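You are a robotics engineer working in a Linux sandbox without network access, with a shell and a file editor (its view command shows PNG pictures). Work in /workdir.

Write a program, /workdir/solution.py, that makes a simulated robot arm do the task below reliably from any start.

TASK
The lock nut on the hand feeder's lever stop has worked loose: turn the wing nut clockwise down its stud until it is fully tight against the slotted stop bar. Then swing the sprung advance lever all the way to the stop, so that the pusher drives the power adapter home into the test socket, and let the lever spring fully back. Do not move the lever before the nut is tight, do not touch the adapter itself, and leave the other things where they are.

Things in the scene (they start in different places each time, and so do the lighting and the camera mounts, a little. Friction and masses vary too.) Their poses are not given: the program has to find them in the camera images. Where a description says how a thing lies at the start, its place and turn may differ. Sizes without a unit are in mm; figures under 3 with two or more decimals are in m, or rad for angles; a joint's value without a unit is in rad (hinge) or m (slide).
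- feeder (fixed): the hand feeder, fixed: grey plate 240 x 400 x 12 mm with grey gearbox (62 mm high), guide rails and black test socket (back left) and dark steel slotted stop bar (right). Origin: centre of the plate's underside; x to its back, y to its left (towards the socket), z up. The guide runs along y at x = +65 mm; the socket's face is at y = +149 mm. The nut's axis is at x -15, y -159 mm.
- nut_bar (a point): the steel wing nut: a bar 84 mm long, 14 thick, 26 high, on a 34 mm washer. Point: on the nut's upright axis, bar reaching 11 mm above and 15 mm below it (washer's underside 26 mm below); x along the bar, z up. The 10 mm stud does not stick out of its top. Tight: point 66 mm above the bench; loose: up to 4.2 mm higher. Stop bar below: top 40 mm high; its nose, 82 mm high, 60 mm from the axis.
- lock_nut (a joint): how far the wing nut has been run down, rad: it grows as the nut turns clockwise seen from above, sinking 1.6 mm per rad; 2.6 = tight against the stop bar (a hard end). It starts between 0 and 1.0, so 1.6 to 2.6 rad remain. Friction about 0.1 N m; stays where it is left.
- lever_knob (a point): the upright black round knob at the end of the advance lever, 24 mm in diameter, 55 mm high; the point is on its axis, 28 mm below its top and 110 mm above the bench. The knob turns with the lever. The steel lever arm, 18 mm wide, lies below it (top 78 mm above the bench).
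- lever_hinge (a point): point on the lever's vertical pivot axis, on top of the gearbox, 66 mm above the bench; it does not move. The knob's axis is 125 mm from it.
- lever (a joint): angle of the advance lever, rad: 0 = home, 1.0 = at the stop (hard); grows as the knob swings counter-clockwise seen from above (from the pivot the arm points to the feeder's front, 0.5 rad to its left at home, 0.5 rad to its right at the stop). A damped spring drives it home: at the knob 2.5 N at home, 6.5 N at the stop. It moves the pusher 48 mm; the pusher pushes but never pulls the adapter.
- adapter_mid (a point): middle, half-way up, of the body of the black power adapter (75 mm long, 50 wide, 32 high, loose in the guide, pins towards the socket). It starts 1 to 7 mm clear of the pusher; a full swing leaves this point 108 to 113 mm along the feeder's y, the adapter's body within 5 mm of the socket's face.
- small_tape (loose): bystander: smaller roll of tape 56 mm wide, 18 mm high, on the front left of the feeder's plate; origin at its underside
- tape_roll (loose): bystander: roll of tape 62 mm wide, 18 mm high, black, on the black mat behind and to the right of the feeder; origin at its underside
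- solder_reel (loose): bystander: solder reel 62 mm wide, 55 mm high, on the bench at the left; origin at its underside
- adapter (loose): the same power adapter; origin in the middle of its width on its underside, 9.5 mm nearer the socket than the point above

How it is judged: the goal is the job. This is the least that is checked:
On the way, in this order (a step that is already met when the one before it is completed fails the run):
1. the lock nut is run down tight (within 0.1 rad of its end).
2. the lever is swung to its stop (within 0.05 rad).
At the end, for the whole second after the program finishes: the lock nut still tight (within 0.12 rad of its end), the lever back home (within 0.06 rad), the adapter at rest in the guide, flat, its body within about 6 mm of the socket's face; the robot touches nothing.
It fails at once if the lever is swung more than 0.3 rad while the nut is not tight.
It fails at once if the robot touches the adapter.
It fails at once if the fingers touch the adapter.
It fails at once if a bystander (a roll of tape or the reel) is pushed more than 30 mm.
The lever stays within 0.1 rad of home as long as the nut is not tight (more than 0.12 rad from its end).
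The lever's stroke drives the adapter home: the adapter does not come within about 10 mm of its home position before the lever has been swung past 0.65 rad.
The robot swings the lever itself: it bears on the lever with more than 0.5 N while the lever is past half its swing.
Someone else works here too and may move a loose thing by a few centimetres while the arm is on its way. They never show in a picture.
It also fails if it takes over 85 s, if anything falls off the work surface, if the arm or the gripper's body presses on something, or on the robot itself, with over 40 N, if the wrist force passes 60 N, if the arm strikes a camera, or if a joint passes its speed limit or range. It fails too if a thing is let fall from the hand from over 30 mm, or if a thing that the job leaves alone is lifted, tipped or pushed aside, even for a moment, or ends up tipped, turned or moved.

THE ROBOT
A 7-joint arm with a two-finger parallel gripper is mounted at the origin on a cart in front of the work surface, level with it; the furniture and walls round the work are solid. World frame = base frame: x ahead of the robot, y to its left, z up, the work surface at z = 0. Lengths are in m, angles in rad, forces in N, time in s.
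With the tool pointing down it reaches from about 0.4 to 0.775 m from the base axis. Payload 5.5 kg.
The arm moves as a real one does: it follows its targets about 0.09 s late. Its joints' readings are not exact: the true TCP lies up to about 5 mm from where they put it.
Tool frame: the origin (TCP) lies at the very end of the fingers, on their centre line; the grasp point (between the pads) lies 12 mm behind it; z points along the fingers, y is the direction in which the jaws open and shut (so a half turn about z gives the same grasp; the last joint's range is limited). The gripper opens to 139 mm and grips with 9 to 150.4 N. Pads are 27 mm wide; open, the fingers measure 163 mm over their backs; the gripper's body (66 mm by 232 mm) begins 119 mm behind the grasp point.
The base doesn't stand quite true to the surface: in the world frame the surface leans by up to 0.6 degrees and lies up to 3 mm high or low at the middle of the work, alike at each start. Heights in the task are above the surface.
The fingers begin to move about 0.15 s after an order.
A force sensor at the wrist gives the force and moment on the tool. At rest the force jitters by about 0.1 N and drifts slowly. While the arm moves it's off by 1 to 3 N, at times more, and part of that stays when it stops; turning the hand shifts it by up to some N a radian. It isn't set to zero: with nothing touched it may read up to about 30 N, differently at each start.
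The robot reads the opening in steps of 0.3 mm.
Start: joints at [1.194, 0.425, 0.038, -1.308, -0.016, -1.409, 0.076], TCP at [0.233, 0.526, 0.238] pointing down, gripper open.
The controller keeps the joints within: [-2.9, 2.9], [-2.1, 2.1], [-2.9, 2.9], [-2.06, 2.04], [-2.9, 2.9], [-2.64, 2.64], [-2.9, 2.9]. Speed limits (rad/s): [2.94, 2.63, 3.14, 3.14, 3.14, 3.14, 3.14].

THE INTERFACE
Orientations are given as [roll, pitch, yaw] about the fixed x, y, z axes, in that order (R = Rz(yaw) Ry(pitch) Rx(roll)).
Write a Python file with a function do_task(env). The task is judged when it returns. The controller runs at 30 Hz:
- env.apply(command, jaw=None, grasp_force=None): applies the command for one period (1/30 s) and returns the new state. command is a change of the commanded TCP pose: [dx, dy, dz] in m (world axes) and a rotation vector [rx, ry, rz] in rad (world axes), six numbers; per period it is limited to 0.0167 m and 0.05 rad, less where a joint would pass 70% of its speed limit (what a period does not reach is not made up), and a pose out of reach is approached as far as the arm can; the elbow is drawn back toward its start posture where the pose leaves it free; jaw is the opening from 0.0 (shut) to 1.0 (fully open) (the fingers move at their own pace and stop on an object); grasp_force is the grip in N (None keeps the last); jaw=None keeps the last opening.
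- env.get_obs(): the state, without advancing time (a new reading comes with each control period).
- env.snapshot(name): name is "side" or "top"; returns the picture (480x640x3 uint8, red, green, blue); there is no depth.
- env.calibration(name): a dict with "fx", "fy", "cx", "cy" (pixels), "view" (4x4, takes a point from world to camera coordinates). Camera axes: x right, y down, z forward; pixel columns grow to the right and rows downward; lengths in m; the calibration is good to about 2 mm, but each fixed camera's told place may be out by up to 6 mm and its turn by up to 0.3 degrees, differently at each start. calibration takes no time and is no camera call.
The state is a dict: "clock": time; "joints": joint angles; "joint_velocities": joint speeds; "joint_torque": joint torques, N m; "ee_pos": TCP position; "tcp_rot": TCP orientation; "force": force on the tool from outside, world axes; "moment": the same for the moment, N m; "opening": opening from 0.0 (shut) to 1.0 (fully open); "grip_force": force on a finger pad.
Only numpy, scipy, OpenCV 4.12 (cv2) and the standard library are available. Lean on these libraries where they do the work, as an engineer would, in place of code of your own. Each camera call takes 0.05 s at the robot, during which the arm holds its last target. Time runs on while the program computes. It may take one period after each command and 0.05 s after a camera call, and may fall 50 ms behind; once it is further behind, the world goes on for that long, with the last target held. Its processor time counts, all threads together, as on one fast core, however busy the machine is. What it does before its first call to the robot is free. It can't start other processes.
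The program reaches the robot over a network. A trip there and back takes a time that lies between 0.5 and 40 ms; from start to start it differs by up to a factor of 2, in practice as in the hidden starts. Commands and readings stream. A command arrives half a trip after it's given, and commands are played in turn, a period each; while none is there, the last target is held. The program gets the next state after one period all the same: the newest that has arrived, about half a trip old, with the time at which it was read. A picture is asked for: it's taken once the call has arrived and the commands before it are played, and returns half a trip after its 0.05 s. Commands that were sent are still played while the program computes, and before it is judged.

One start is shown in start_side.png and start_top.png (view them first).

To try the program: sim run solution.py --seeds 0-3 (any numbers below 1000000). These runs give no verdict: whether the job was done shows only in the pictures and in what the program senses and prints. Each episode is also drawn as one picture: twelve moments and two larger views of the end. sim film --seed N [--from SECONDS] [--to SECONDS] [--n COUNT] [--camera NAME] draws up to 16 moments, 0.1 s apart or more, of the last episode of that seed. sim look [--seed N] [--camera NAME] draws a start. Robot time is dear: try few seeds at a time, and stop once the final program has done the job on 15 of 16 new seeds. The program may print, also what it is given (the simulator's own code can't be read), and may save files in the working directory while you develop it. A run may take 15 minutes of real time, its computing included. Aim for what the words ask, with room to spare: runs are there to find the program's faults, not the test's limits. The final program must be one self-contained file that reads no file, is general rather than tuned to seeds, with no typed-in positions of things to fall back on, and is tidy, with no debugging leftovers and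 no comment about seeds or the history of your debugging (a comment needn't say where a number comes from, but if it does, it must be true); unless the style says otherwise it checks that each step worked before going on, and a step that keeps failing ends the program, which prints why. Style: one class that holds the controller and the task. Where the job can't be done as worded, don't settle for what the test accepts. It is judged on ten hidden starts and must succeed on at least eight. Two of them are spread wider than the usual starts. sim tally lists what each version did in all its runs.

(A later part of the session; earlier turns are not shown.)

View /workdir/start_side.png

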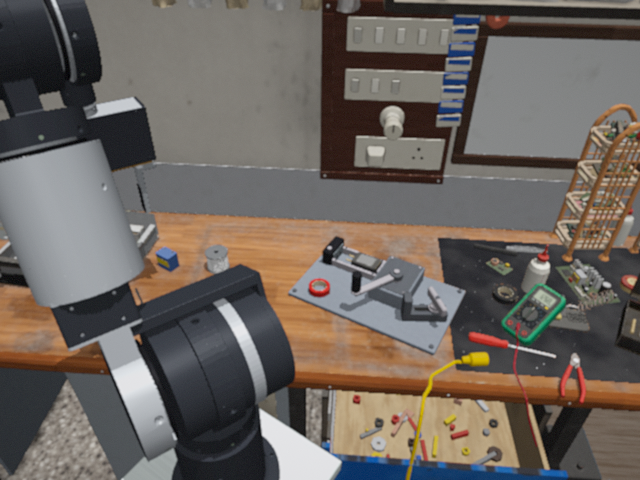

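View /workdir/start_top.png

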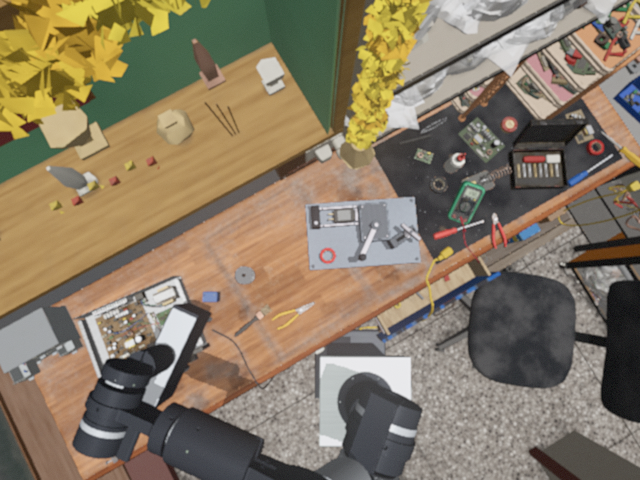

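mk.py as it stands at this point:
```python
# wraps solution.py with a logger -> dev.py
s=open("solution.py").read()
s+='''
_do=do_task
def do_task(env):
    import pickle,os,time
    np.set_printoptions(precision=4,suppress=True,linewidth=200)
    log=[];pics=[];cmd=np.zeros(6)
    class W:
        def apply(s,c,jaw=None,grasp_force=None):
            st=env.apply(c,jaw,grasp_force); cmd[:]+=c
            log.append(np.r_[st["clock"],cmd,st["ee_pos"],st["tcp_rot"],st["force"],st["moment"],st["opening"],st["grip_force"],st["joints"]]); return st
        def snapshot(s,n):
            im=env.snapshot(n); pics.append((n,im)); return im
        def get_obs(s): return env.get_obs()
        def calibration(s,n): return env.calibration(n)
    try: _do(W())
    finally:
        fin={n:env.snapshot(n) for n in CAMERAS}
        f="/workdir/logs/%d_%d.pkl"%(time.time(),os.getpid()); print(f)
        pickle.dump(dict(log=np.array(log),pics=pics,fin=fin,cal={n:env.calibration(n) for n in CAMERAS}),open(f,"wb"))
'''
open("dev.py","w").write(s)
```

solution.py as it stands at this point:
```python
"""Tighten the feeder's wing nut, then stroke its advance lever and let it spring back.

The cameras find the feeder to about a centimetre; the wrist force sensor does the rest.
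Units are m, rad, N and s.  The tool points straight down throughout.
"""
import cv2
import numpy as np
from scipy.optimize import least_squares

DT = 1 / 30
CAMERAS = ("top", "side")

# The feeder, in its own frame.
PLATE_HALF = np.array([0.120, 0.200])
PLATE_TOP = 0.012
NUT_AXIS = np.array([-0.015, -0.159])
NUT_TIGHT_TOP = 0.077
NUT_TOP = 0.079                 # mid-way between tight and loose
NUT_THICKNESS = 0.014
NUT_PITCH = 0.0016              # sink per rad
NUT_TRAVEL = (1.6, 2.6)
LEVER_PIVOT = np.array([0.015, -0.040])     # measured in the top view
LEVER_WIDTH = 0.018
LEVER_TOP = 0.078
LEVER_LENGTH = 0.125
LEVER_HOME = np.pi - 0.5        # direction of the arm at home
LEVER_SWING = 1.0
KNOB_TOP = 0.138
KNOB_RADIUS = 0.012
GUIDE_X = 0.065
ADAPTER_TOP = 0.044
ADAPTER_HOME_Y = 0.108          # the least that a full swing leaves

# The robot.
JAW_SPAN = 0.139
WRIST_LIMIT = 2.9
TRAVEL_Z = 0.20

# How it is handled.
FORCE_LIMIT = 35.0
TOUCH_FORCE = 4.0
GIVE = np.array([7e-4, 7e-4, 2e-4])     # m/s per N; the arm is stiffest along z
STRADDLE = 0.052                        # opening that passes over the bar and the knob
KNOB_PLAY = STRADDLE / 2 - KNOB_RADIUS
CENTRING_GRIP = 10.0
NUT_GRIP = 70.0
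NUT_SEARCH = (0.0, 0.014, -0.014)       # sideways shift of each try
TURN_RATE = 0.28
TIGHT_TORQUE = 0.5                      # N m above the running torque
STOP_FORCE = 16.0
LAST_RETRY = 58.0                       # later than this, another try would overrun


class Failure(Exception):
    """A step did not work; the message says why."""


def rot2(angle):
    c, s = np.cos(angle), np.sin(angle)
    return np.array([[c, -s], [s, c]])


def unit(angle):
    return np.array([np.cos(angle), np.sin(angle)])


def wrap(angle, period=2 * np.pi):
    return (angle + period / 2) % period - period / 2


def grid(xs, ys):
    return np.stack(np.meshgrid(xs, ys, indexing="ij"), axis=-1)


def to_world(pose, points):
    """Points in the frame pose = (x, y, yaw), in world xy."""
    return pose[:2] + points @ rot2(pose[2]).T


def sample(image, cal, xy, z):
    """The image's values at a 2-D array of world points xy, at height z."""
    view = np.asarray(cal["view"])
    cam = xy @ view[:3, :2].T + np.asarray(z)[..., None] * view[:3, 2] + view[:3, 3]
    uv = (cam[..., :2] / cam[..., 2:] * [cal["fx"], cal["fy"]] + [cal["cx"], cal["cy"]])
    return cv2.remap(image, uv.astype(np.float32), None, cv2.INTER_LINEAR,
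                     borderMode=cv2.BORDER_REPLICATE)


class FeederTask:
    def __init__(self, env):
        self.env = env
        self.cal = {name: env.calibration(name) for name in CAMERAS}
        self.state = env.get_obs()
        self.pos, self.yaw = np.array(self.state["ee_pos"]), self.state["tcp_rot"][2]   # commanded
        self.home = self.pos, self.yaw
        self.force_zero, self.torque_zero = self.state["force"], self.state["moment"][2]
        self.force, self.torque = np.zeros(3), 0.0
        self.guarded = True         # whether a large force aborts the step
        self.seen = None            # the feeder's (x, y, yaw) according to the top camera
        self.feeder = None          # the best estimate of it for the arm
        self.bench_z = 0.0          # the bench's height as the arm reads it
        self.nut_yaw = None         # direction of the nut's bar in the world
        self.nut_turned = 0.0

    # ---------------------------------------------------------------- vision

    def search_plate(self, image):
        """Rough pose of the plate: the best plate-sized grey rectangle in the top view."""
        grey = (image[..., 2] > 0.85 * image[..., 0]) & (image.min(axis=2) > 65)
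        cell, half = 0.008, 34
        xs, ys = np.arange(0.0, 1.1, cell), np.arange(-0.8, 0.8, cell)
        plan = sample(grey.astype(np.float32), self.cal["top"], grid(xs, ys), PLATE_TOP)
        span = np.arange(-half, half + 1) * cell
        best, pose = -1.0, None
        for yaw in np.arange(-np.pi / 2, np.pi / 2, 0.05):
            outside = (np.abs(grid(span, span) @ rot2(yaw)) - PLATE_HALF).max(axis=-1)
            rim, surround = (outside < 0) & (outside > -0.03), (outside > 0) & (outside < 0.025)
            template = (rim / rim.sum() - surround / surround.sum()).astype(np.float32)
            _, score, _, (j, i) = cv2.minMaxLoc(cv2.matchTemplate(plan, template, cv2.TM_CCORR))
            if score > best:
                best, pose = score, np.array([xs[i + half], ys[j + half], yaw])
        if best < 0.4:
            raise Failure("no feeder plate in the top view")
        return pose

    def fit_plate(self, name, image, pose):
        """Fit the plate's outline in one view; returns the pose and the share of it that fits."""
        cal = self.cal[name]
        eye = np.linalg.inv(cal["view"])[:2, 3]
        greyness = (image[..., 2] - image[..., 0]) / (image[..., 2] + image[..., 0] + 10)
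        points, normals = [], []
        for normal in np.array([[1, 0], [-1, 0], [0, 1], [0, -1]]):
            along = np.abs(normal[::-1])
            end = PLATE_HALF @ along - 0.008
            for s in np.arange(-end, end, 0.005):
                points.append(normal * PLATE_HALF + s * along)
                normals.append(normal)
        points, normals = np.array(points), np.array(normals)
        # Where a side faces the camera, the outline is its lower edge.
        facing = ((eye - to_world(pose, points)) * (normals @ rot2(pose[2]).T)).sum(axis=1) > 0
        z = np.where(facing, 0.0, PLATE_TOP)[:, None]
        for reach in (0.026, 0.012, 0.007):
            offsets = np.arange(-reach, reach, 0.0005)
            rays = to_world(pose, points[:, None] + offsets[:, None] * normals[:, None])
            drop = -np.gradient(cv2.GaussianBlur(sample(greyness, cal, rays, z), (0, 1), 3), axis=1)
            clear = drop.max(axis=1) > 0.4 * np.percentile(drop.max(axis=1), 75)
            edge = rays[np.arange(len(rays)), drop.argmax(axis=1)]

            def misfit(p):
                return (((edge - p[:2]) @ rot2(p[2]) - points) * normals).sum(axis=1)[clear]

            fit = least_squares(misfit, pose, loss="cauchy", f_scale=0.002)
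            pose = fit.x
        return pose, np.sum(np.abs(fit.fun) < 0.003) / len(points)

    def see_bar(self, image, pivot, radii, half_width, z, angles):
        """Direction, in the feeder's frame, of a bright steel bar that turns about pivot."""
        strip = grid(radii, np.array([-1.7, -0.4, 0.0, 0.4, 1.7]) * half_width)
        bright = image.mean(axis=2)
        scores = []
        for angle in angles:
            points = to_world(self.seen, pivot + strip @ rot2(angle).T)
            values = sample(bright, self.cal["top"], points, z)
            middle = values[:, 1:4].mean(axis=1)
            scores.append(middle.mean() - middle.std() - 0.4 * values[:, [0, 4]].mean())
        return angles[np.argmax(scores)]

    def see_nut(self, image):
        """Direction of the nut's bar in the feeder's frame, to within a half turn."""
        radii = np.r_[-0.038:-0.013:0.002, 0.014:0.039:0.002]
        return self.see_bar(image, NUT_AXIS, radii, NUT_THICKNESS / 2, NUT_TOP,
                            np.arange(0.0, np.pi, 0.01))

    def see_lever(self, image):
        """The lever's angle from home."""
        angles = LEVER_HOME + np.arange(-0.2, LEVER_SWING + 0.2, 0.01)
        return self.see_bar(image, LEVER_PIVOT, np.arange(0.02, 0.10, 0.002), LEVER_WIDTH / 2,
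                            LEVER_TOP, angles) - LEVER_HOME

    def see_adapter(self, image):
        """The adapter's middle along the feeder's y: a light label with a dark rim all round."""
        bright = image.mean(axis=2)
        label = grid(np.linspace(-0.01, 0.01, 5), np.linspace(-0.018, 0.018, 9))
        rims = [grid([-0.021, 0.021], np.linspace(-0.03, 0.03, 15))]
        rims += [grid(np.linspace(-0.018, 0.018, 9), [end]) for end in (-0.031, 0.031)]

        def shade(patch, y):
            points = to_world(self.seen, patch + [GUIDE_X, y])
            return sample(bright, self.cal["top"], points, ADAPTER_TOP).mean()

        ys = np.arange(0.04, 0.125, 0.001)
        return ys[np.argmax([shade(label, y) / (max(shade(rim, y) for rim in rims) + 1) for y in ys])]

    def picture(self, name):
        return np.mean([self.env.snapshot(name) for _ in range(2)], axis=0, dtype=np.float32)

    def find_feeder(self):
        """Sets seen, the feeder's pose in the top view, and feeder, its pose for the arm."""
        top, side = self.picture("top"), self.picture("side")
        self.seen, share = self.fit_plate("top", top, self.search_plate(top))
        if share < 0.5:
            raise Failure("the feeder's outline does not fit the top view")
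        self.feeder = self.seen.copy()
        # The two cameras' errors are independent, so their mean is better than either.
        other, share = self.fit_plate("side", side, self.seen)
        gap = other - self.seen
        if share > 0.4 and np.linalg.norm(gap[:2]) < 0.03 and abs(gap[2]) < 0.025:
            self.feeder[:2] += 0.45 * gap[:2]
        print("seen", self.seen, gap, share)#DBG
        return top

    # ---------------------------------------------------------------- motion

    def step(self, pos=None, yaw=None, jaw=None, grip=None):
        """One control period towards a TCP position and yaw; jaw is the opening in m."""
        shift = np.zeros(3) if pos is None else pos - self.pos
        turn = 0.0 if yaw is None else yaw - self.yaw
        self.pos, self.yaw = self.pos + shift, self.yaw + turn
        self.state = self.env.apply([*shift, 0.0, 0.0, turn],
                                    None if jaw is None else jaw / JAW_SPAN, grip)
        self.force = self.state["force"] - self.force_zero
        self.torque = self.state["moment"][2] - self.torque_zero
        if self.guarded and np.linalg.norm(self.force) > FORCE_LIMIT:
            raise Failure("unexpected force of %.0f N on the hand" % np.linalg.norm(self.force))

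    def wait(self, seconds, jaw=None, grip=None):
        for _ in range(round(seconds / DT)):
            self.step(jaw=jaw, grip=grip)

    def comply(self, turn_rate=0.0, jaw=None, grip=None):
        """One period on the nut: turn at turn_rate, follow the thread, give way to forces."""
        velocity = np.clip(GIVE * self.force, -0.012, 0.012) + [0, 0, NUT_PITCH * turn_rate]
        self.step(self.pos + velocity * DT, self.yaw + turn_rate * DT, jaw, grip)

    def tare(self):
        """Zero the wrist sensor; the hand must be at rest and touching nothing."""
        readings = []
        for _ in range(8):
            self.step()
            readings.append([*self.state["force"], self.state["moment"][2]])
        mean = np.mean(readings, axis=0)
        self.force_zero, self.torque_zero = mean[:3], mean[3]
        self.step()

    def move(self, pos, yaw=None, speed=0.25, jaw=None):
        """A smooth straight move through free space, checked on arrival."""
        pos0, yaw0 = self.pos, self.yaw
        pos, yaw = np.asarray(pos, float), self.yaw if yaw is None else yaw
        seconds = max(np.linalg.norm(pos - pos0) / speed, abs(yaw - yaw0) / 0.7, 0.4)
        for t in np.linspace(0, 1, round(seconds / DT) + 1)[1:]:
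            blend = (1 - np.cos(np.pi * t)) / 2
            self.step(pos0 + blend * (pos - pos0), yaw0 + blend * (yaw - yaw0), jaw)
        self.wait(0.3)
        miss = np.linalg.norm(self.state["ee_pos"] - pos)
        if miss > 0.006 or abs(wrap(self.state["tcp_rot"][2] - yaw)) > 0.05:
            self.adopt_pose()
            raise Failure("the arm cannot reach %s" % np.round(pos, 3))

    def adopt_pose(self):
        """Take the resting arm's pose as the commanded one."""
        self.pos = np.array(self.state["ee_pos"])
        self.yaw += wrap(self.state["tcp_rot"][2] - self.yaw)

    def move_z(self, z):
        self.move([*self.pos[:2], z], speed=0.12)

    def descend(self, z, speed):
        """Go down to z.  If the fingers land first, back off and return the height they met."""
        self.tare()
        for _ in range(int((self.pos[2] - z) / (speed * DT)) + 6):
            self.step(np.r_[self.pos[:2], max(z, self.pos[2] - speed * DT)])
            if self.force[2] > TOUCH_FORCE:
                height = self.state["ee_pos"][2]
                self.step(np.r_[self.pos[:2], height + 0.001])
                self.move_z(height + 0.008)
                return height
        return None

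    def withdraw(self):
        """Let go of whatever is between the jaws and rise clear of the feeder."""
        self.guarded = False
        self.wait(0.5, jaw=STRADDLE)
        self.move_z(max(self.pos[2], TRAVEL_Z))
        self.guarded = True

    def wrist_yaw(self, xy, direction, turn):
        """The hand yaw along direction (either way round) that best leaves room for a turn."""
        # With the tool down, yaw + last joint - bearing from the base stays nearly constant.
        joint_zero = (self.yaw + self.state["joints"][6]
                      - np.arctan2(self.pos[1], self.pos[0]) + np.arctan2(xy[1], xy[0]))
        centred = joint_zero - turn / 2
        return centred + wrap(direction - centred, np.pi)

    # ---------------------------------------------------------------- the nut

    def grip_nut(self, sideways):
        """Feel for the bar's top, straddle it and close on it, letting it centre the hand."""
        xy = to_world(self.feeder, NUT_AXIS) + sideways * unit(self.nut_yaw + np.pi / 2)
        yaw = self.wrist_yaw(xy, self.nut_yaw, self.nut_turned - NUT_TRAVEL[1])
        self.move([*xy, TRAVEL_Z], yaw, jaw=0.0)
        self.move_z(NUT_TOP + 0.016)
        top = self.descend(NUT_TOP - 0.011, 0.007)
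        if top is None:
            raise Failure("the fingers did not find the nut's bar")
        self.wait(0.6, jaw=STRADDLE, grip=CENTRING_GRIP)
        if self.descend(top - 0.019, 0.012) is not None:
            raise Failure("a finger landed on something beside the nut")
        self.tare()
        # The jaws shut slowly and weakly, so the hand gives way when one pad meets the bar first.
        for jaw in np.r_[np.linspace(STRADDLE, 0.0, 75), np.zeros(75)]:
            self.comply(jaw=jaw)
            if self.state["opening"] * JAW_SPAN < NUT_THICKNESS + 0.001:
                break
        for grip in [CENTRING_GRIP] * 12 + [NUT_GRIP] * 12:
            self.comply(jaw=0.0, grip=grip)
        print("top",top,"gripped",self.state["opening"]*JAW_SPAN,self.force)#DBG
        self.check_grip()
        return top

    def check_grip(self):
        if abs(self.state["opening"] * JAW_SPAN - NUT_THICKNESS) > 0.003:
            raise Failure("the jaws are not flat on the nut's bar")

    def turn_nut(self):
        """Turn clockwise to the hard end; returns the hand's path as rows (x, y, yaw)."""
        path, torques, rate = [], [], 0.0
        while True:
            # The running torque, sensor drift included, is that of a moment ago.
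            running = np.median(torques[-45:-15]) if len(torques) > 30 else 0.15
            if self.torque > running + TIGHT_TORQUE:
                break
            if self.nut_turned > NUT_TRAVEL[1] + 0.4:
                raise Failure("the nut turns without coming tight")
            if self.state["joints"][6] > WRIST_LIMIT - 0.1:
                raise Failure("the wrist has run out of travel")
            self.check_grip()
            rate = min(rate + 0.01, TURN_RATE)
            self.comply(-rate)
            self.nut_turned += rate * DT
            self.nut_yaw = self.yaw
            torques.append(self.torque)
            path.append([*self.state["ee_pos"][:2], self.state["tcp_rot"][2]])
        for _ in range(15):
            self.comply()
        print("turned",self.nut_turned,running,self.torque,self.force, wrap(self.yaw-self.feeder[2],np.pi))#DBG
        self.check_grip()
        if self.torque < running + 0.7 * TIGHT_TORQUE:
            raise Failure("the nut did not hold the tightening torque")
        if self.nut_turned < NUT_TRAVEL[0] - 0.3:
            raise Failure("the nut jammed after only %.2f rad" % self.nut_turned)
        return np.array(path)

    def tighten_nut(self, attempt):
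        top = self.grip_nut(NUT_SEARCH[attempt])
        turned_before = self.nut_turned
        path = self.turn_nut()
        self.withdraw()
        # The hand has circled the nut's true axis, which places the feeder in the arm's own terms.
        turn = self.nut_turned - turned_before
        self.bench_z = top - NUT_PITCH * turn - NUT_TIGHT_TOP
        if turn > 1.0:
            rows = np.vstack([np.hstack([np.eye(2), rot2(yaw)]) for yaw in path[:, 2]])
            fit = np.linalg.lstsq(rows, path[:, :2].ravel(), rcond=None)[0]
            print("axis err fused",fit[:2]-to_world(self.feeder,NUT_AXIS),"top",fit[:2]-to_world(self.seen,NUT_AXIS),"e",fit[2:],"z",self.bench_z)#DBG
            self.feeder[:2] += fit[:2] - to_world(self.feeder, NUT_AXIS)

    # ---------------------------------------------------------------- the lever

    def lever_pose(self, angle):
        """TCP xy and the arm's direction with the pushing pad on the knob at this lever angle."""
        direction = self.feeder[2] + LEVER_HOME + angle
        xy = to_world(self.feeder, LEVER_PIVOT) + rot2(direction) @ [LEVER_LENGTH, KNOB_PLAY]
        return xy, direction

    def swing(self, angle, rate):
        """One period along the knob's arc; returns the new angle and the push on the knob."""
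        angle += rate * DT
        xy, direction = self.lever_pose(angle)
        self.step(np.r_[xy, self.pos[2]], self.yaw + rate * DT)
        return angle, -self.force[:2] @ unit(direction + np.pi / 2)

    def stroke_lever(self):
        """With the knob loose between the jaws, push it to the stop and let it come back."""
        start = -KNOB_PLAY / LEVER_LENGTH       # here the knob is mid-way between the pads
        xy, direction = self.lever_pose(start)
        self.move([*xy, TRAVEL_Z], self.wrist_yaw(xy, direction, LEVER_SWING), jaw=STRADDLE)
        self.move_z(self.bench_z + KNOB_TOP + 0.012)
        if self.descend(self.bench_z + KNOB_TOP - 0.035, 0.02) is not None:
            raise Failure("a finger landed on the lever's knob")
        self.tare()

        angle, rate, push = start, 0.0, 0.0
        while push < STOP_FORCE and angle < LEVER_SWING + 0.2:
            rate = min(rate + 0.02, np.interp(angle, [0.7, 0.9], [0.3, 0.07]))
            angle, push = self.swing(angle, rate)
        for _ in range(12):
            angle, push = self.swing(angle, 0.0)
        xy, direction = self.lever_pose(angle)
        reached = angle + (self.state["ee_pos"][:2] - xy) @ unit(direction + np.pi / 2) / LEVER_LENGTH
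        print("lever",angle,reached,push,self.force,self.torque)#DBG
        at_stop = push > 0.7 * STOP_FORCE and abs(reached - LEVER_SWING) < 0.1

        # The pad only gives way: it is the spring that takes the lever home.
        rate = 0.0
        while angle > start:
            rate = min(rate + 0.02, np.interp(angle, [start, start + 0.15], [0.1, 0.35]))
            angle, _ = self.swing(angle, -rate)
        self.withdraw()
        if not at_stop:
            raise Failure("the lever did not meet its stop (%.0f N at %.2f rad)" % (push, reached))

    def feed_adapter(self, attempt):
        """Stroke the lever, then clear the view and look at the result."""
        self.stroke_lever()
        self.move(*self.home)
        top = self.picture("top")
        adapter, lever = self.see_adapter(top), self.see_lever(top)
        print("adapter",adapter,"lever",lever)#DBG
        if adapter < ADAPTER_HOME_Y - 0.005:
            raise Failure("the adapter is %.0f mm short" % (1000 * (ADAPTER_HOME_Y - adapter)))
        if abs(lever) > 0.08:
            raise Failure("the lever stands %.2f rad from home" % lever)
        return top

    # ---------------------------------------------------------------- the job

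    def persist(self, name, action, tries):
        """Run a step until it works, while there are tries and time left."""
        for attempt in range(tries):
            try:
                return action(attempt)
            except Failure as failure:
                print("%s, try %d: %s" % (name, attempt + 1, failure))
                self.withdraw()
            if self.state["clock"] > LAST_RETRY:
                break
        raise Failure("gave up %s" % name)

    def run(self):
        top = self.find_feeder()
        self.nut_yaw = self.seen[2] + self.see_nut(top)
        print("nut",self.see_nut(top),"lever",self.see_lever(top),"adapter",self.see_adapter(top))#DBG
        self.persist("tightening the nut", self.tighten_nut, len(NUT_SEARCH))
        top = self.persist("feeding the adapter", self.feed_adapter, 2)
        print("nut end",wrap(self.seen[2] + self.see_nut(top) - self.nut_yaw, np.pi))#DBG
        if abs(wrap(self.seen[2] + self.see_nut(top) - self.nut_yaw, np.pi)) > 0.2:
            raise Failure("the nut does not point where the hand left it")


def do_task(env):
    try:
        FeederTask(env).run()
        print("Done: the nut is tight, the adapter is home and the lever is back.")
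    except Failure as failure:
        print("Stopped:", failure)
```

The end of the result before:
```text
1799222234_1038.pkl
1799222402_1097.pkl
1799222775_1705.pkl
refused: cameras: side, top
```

```bash
cd /workdir; cat > z.py <<'E'
import numpy as np,pickle,glob,cv2
rows=[]
for f in sorted(glob.glob("data/s*.pkl")):
    d=pickle.load(open(f,"rb"))
    a=cv2.resize(d["top"][90:190,300:420],None,fx=4,fy=4,interpolation=cv2.INTER_CUBIC)
    b=cv2.resize(d["side"][0:100,130:450],None,fx=4,fy=4,interpolation=cv2.INTER_CUBIC)
    rows.append(np.hstack([a,b]))
    print([np.linalg.inv(d[n+"_cal"]["view"])[:3,3].round(3) for n in("top","side")])
cv2.imwrite("v.png",np.vstack(rows)[...,::-1])
E
python3 z.py
```

View /workdir/v.png

```text
[array([0.399, 0.165, 1.492]), array([-0.325, -0.397,  0.907])]
[array([0.383, 0.165, 1.497]), array([-0.302, -0.395,  0.91 ])]
[array([0.397, 0.173, 1.468]), array([-0.307, -0.39 ,  0.915])]
[array([0.397, 0.183, 1.473]), array([-0.324, -0.395,  0.892])]
```

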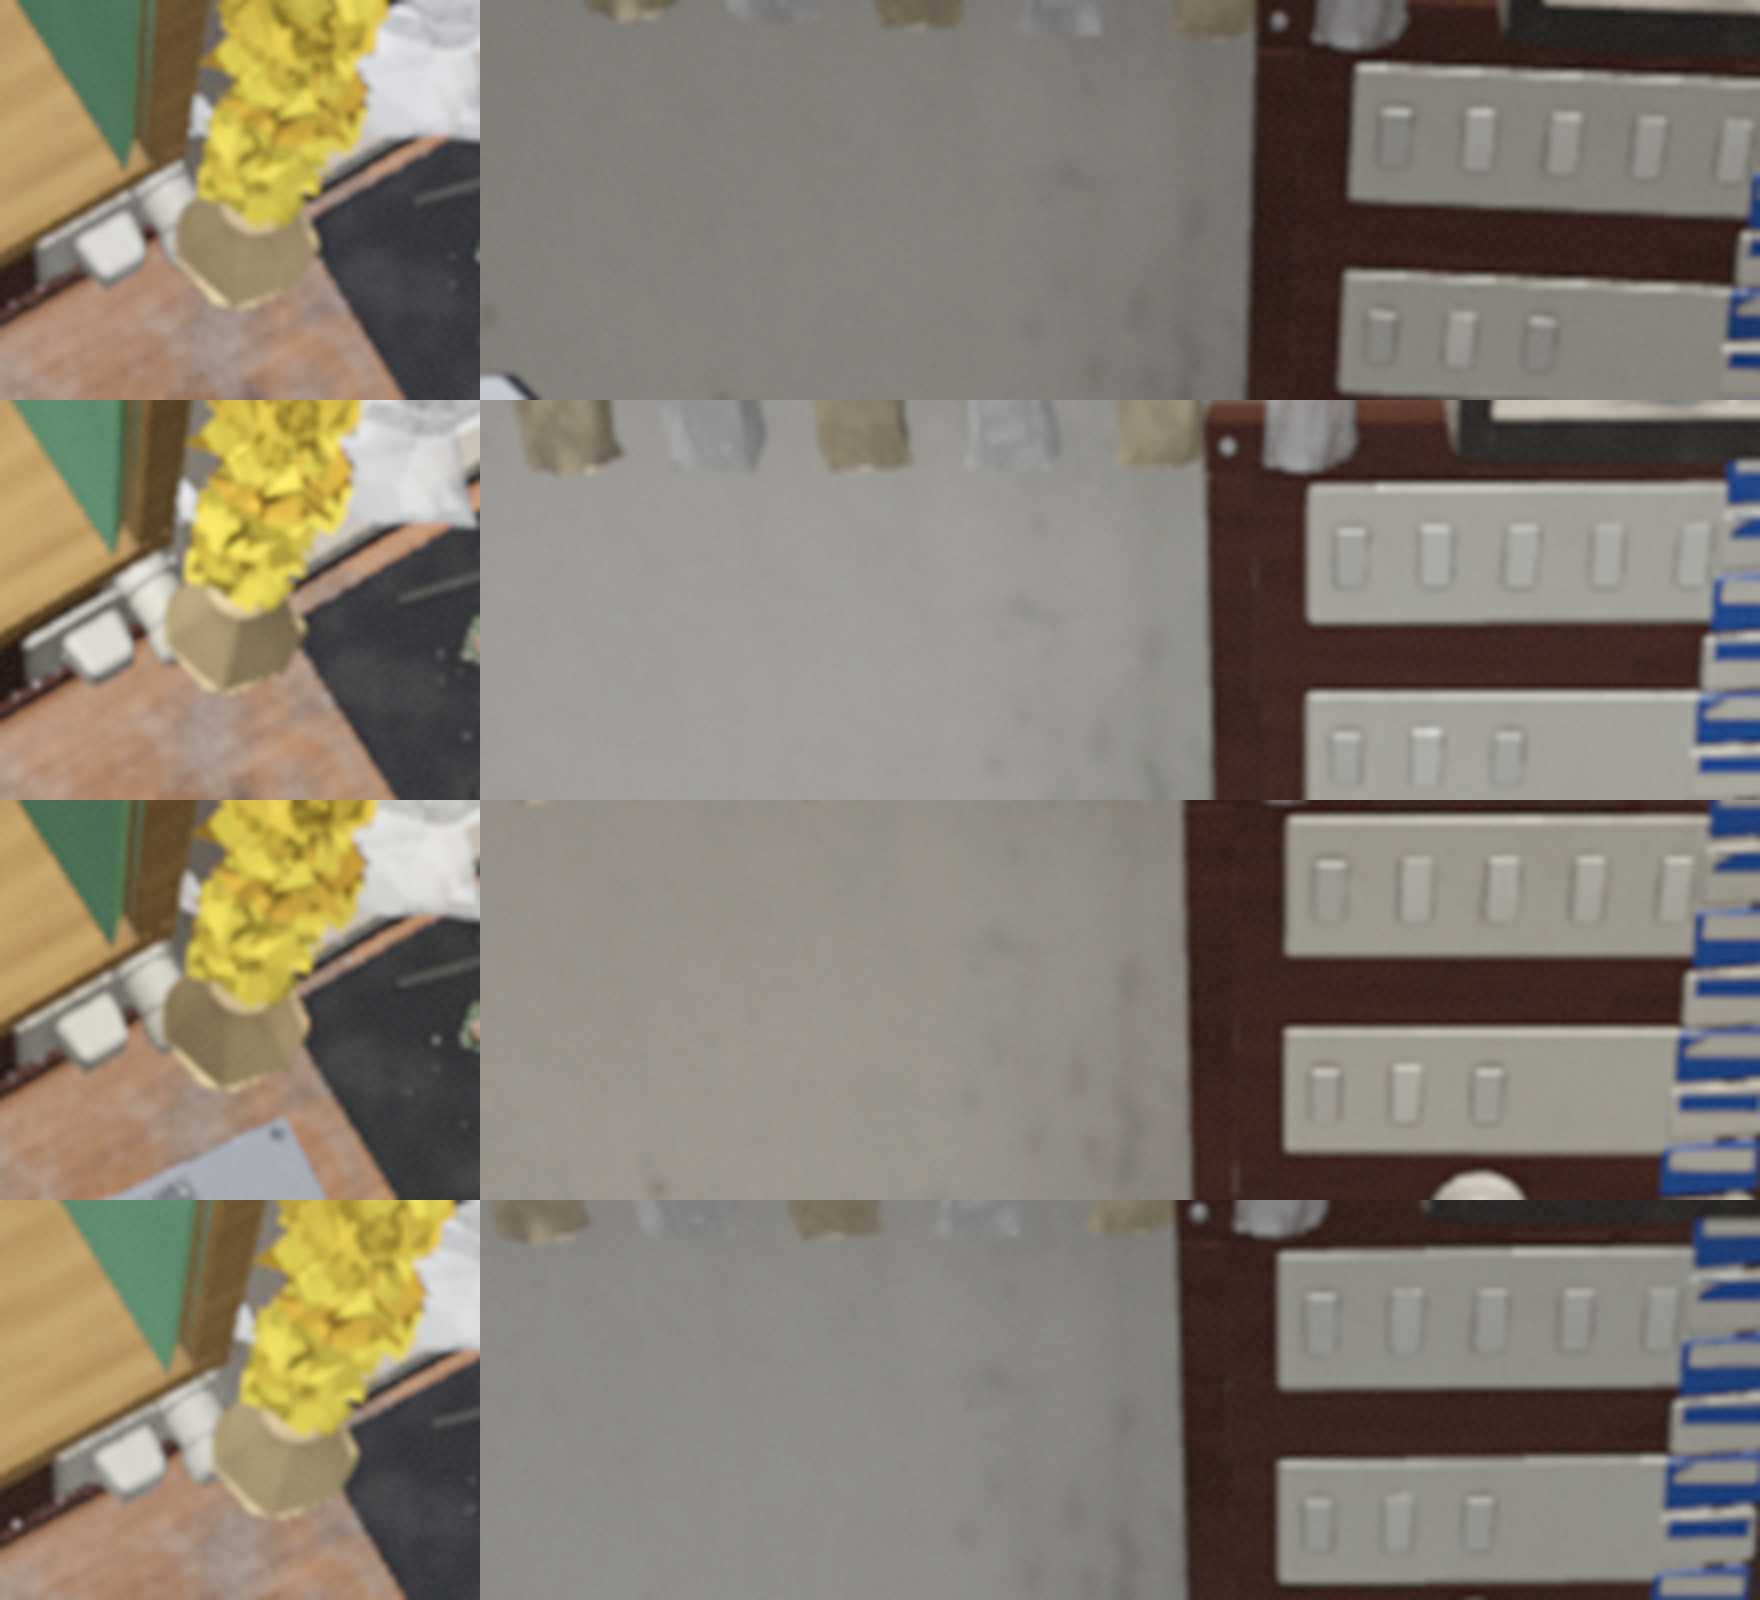

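```bash
cd /workdir; cat > z2.py <<'E'
import numpy as np,pickle,glob,cv2
np.set_printoptions(precision=3,suppress=True)
def ray(c,u,v,z):
    M=np.linalg.inv(c["view"]); d=M[:3,:3]@[(u-c["cx"])/c["fx"],(v-c["cy"])/c["fy"],1]; return M[:3,3]+d*(z-M[2,3])/d[2]
def proj(c,p):
    q=c["view"][:3,:3]@p+c["view"][:3,3]; return np.array([c["fx"]*q[0]/q[2]+c["cx"],c["fy"]*q[1]/q[2]+c["cy"]])
fs=sorted(glob.glob("data/s*.pkl")); px=[(240,308),(228,292),(226,290),(275,318)]
for z in np.arange(.5,.9,.04):
    P=[]
    for f,(u,v) in zip(fs,px):
        d=pickle.load(open(f,"rb")); P.append(ray(d["top_cal"],300+u/4,90+v/4,z))
    d=pickle.load(open(fs[1],"rb"))
    print(np.mean(P,0),np.std(P,0),proj(d["side_cal"],np.mean(P,0)))
d=pickle.load(open(sorted(glob.glob("logs/*"))[0],"rb")); p=d["log"][-1,7:10]; ims=[]
for n in("side","top"):
    im=cv2.resize(d["fin"][n],None,fx=1.5,fy=1.5)
    for h in np.arange(0,.6,.05):
        u=(proj(d["cal"][n],p+[0,0,h])*1.5).astype(int); cv2.circle(im,tuple(u),2,(255,0,0),-1); cv2.putText(im,"%.2f"%h,tuple(u+[6,3]),0,.35,(0,255,0))
    ims.append(im)
cv2.imwrite("v.png",np.hstack(ims)[...,::-1])
E
python3 z2.py; mkdir -p sl; for i in $(seq 100 123); do p=$(sim look --seed $i --camera side | awk '{print $2}'); cp $p sl/$i.png; done
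python3 -c "
import cv2,glob,numpy as np
a=[cv2.imread(f)[:70,130:] for f in sorted(glob.glob('sl/*'))]
cv2.imwrite('v2.png',np.vstack([np.hstack(a[i:i+3]) for i in range(0,24,3)]))"
```

View /workdir/v.png

View /workdir/v2.png

```text
[0.686 0.075 0.5  ] [0.005 0.004 0.   ] [383.202  96.743]
[0.675 0.079 0.54 ] [0.005 0.004 0.   ] [380.116  79.976]
[0.663 0.083 0.58 ] [0.005 0.004 0.   ] [376.853  62.243]
[0.651 0.087 0.62 ] [0.004 0.004 0.   ] [373.396  43.457]
[0.639 0.091 0.66 ] [0.004 0.004 0.   ] [369.728  23.523]
[0.627 0.095 0.7  ] [0.004 0.004 0.   ] [365.829   2.331]
[0.615 0.099 0.74 ] [0.004 0.003 0.   ] [361.675 -20.241]
[0.603 0.103 0.78 ] [0.003 0.003 0.   ] [357.242 -44.333]
[0.591 0.107 0.82 ] [0.003 0.004 0.   ] [352.5   -70.103]
[0.579 0.111 0.86 ] [0.003 0.004 0.   ] [347.416 -97.734]
```

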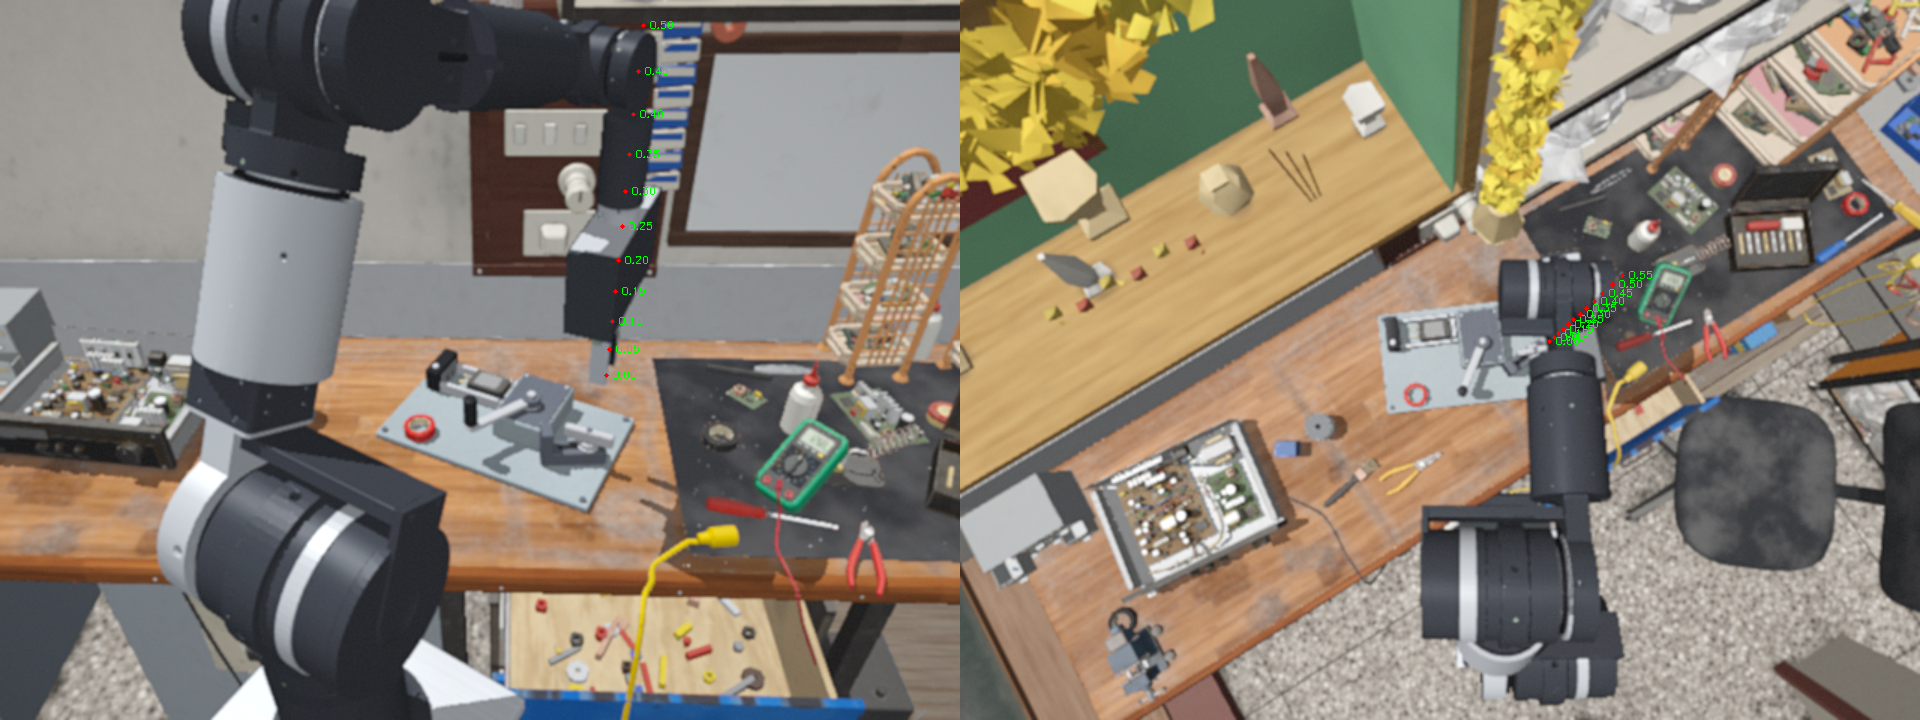

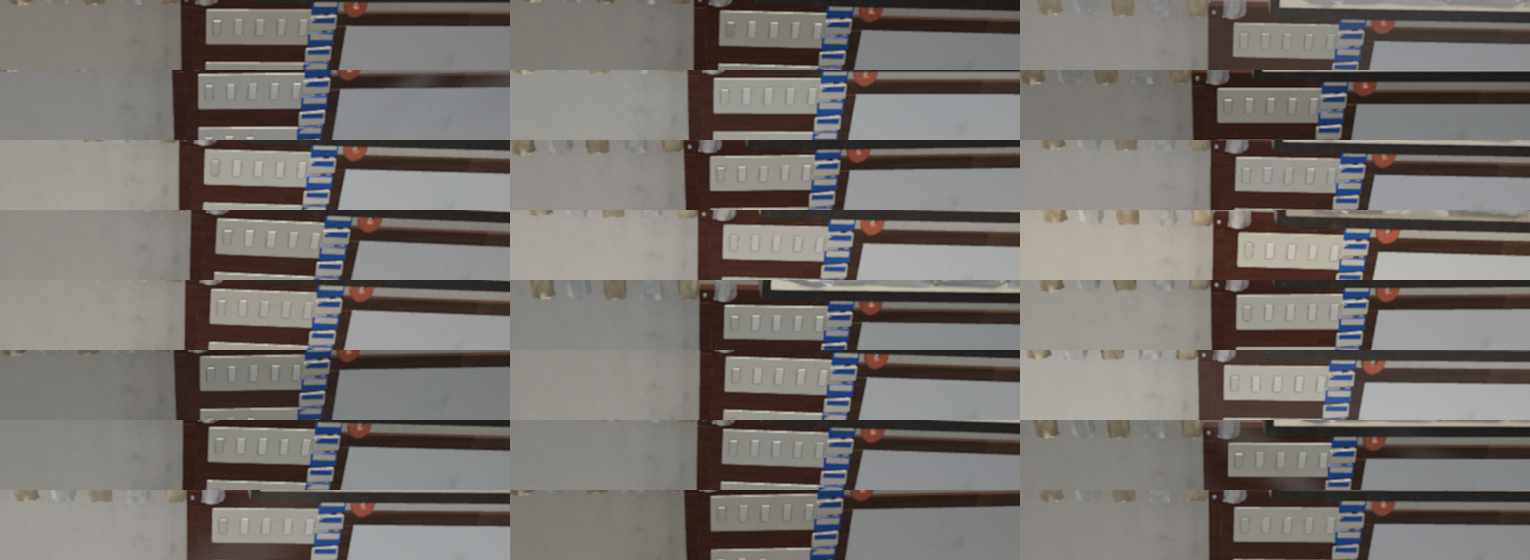

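```bash
cd /workdir; cp solution.py probe.py; cat >> probe.py <<'E'
def do_task(env):
    T=FeederTask(env)
    for p,y in [((.45,.3,.17),.3),((.5,-.05,.17),0),((.55,-.15,.125),.4),((.73,-.12,.125),.4),((.73,.04,.125),.4),((.66,.17,.125),.4),((.6,.0,.125),.4),((.6,-.05,.175),0),((.6,.15,.175),0),((.49,.36,.175),0),((.4,.36,.175),0)]:
        T.move(p,y,speed=.15,jaw=0.0); print(p,T.state["clock"],T.state["joints"].round(2),flush=True)
E
sim run probe.py --seeds 139
```

```text
seed 139: ran (18.45 s)
  peaks (forces smoothed over 0.04 s; joint_speed as a share of its limit): {'wrist_N': 2.5, 'joint_speed': 0.33}
  printed:
    (0.45, 0.3, 0.17) 2.4167 [ 0.78  0.45 -0.17 -1.48  0.08 -1.22  0.29]
    (0.5, -0.05, 0.17) 5.0833 [ 0.14  0.38 -0.22 -1.59  0.09 -1.18 -0.1 ]
    (0.55, -0.15, 0.125) 6.1833 [-0.15  0.51 -0.07 -1.49  0.04 -1.14 -0.63]
    (0.73, -0.12, 0.125) 7.6833 [-0.16  0.85  0.13 -0.86 -0.1  -1.43 -0.47]
    (0.73, 0.04, 0.125) 9.05 [ 0.04  0.82  0.14 -0.92 -0.11 -1.41 -0.24]
    (0.66, 0.17, 0.125) 10.35 [ 0.25  0.7   0.11 -1.14 -0.07 -1.3  -0.05]
    (0.6, 0.0, 0.125) 11.85 [ 0.05  0.55  0.02 -1.42 -0.01 -1.17 -0.33]
    (0.6, -0.05, 0.175) 12.7167 [ 0.01  0.54 -0.04 -1.31  0.02 -1.29 -0.04]
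    (0.6, 0.15, 0.175) 14.35 [ 0.28  0.55  0.04 -1.28 -0.02 -1.31  0.32]
    (0.49, 0.36, 0.175) 16.2167 [ 0.65  0.52  0.07 -1.33 -0.04 -1.3   0.72]
    (0.4, 0.36, 0.175) 17.1167 [ 0.78  0.39  0.02 -1.54 -0.01 -1.22  0.81]
seed 139 drawn, picture: /workdir/pics/film_11_139.png
1 run
```

```bash
cd /workdir; python3 - <<'E'
s=open("solution.py").read()
def rep(a,b):
    global s
    assert a in s,a
    s=s.replace(a,b)
rep("TRAVEL_Z = 0.20\n",'''
# A shelf overhangs the back of the bench at the height of the wrist.  So the hand goes to and
# from the feeder by way of a point near the base, and stays as low as it can beyond that.
GATE_RADIUS = 0.45
OVER_NUT = NUT_TOP + 0.026
OVER_KNOB = KNOB_TOP + 0.020
''')
a=s.index("    def withdraw("); b=s.index("    def wrist_yaw")
s=s[:a]+'''    def move_to_gate(self, xy, yaw=None, jaw=None):
        """Go to the point clear of the shelf and above the knob that is on the way to xy."""
        scale = min(1.0, GATE_RADIUS / np.linalg.norm(xy))
        self.move([*(scale * xy), OVER_KNOB], yaw, jaw=jaw)

    def withdraw(self, z):
        """Let go of what the jaws hold (shut jaws stay shut) and rise to z."""
        self.guarded = False
        self.wait(0.5, jaw=min(2.5 * self.opening(), STRADDLE), grip=CENTRING_GRIP)
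        self.move_z(max(self.pos[2], z))
        self.guarded = True

    def opening(self):
        return self.state["opening"] * JAW_SPAN

'''+s[b:]
s=s.replace('self.state["opening"] * JAW_SPAN <','self.opening() <').replace('abs(self.state["opening"] * JAW_SPAN -','abs(self.opening() -')
rep('''        self.move([*xy, TRAVEL_Z], yaw, jaw=0.0)
        self.move_z(NUT_TOP + 0.016)
''','''        if self.pos[2] > OVER_KNOB:
            self.move_to_gate(xy, yaw, jaw=0.0)
        self.move([*xy, OVER_NUT], yaw, speed=0.15, jaw=0.0)
        self.move_z(NUT_TOP + 0.014)
''')
rep('''        path = self.turn_nut()
        self.withdraw()''','''        path = self.turn_nut()
        self.withdraw(OVER_NUT)''')
rep('''        self.move([*xy, TRAVEL_Z], self.wrist_yaw(xy, direction, LEVER_SWING), jaw=STRADDLE)
        self.move_z(self.bench_z + KNOB_TOP + 0.012)
''','''        yaw = self.wrist_yaw(xy, direction, LEVER_SWING)
        self.move_to_gate(self.pos[:2])
        self.move([*xy, OVER_KNOB], yaw, jaw=STRADDLE)
''')
rep('''        self.withdraw()
        if not at_stop''','''        self.withdraw(OVER_KNOB)
        if not at_stop''')
rep('''        self.move(*self.home)''','''        self.move_to_gate(self.pos[:2])
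        self.move(*self.home)''')
rep("def persist(self, name, action, tries):","def persist(self, name, action, tries, clear_z):")
rep("                self.withdraw()\n","                self.withdraw(clear_z)\n")
rep("len(NUT_SEARCH))","len(NUT_SEARCH), OVER_NUT)")
rep("self.feed_adapter, 2)","self.feed_adapter, 2, OVER_KNOB)")
rep("    def feed_adapter(self, attempt):","    def feed_adapter(self, _attempt):")
open("solution.py","w").write(s)
E
python3 mk.py; for s in 137 106; do sim run dev.py --seeds $s; done
sed 's/^        print("seen".*/        self.feeder[:2] += 0.026*unit(self.seen[2]+self.see_nut(top)+np.pi\/2)/' dev.py > dev_err.py; sim run dev_err.py --seeds 114
```

```text
seed 137: ran (48.2 s, 0.07 s of it while the program computed)
  peaks (forces smoothed over 0.04 s; joint_speed as a share of its limit): {'wrist_N': 21.59, 'joint_speed': 0.35}
  printed:
    seen [0.6507 0.0075 0.2969] [ 0.0112 -0.0035 -0.0013] 0.48360655737704916
    nut 0.54 lever -0.009999999999999787 adapter 0.06500000000000003
    top 0.08187522598009378 gripped 0.013980173035328048 [ 1.7337 -1.993   4.549 ]
    turned 2.114000000000006 -0.24307591892157426 0.9839273579455824 [ 3.0302 -0.6332 -1.3963] 1.5675926535897915
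    axis err fused [ 0.0028 -0.0072] top [ 0.0078 -0.0088] e [0.0039 0.    ] z 0.0014928259800937732
    lever 1.0436633709690475 1.008320359429843 20.194383230542766 [-14.6051  13.9621   7.2242] 0.1641127149553817
    adapter 0.11000000000000007 lever -0.009999999999999787
    nut end 0.07240734641020907
    Done: the nut is tight, the adapter is home and the lever is back.
    /workdir/logs/1799223188_2206.pkl
seed 137 drawn, picture: /workdir/pics/film_12_137.png
1 run
seed 106: ran (46.89 s, 0.09 s of it while the program computed)
  peaks (forces smoothed over 0.04 s; joint_speed as a share of its limit): {'wrist_N': 22.02, 'joint_speed': 0.32}
  printed:
    seen [0.6282 0.1246 0.233 ] [0.0028 0.0036 0.0022] 0.7008196721311475
    nut 0.41000000000000003 lever 0.0 adapter 0.06300000000000003
    top 0.0822537160336714 gripped 0.013980173035328048 [-2.5227 -0.4385  9.6048]
    turned 1.9833333333333412 0.02868636886069892 1.3114499002653195 [ 2.9136 -2.5233  0.4543] 1.5682593202564568
    axis err fused [ 0.0024 -0.0021] top [ 0.0036 -0.0005] e [-0.0004 -0.    ] z 0.002080382700338057
    lever 1.048330037635714 1.0109663383394178 20.20193928212348 [-14.538   14.0341   6.9044] 0.0018978578391311424
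    adapter 0.10900000000000007 lever -0.020000000000000018
    nut end 0.06174067974354358
    Done: the nut is tight, the adapter is home and the lever is back.
    /workdir/logs/1799223269_2225.pkl
seed 106 drawn, picture: /workdir/pics/film_13_106.png
1 run
seed 114: ran (60.85 s)
  peaks (forces smoothed over 0.04 s; joint_speed as a share of its limit): {'wrist_N': 21.77, 'joint_speed': 0.32}
  printed:
    nut 0.7000000000000001 lever 0.0 adapter 0.06700000000000003
    tightening the nut, try 1: the fingers did not find the nut's bar
    tightening the nut, try 2: the fingers did not find the nut's bar
    top 0.08150040275782162 gripped 0.013980173035328048 [ 4.0122 -1.181   5.7694]
    turned 2.263333333333337 0.02974494546313721 1.1660867518623759 [ 2.3108 -2.8236 -1.4094] -1.5633333333333337
    axis err fused [ 0.0265 -0.0169] top [0.0099 0.0004] e [0.0013 0.    ] z 0.000879069424488288
    lever 1.0413300376357142 1.0073013285696404 19.75071296000459 [-13.0391  15.1758   8.11  ] -0.0275975030528839
    adapter 0.10900000000000007 lever 0.0
    nut end 0.0717406797435407
    Done: the nut is tight, the adapter is home and the lever is back.
    /workdir/logs/1799223365_2245.pkl
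seed 114 drawn, picture: /workdir/pics/film_14_114.png
1 run
```

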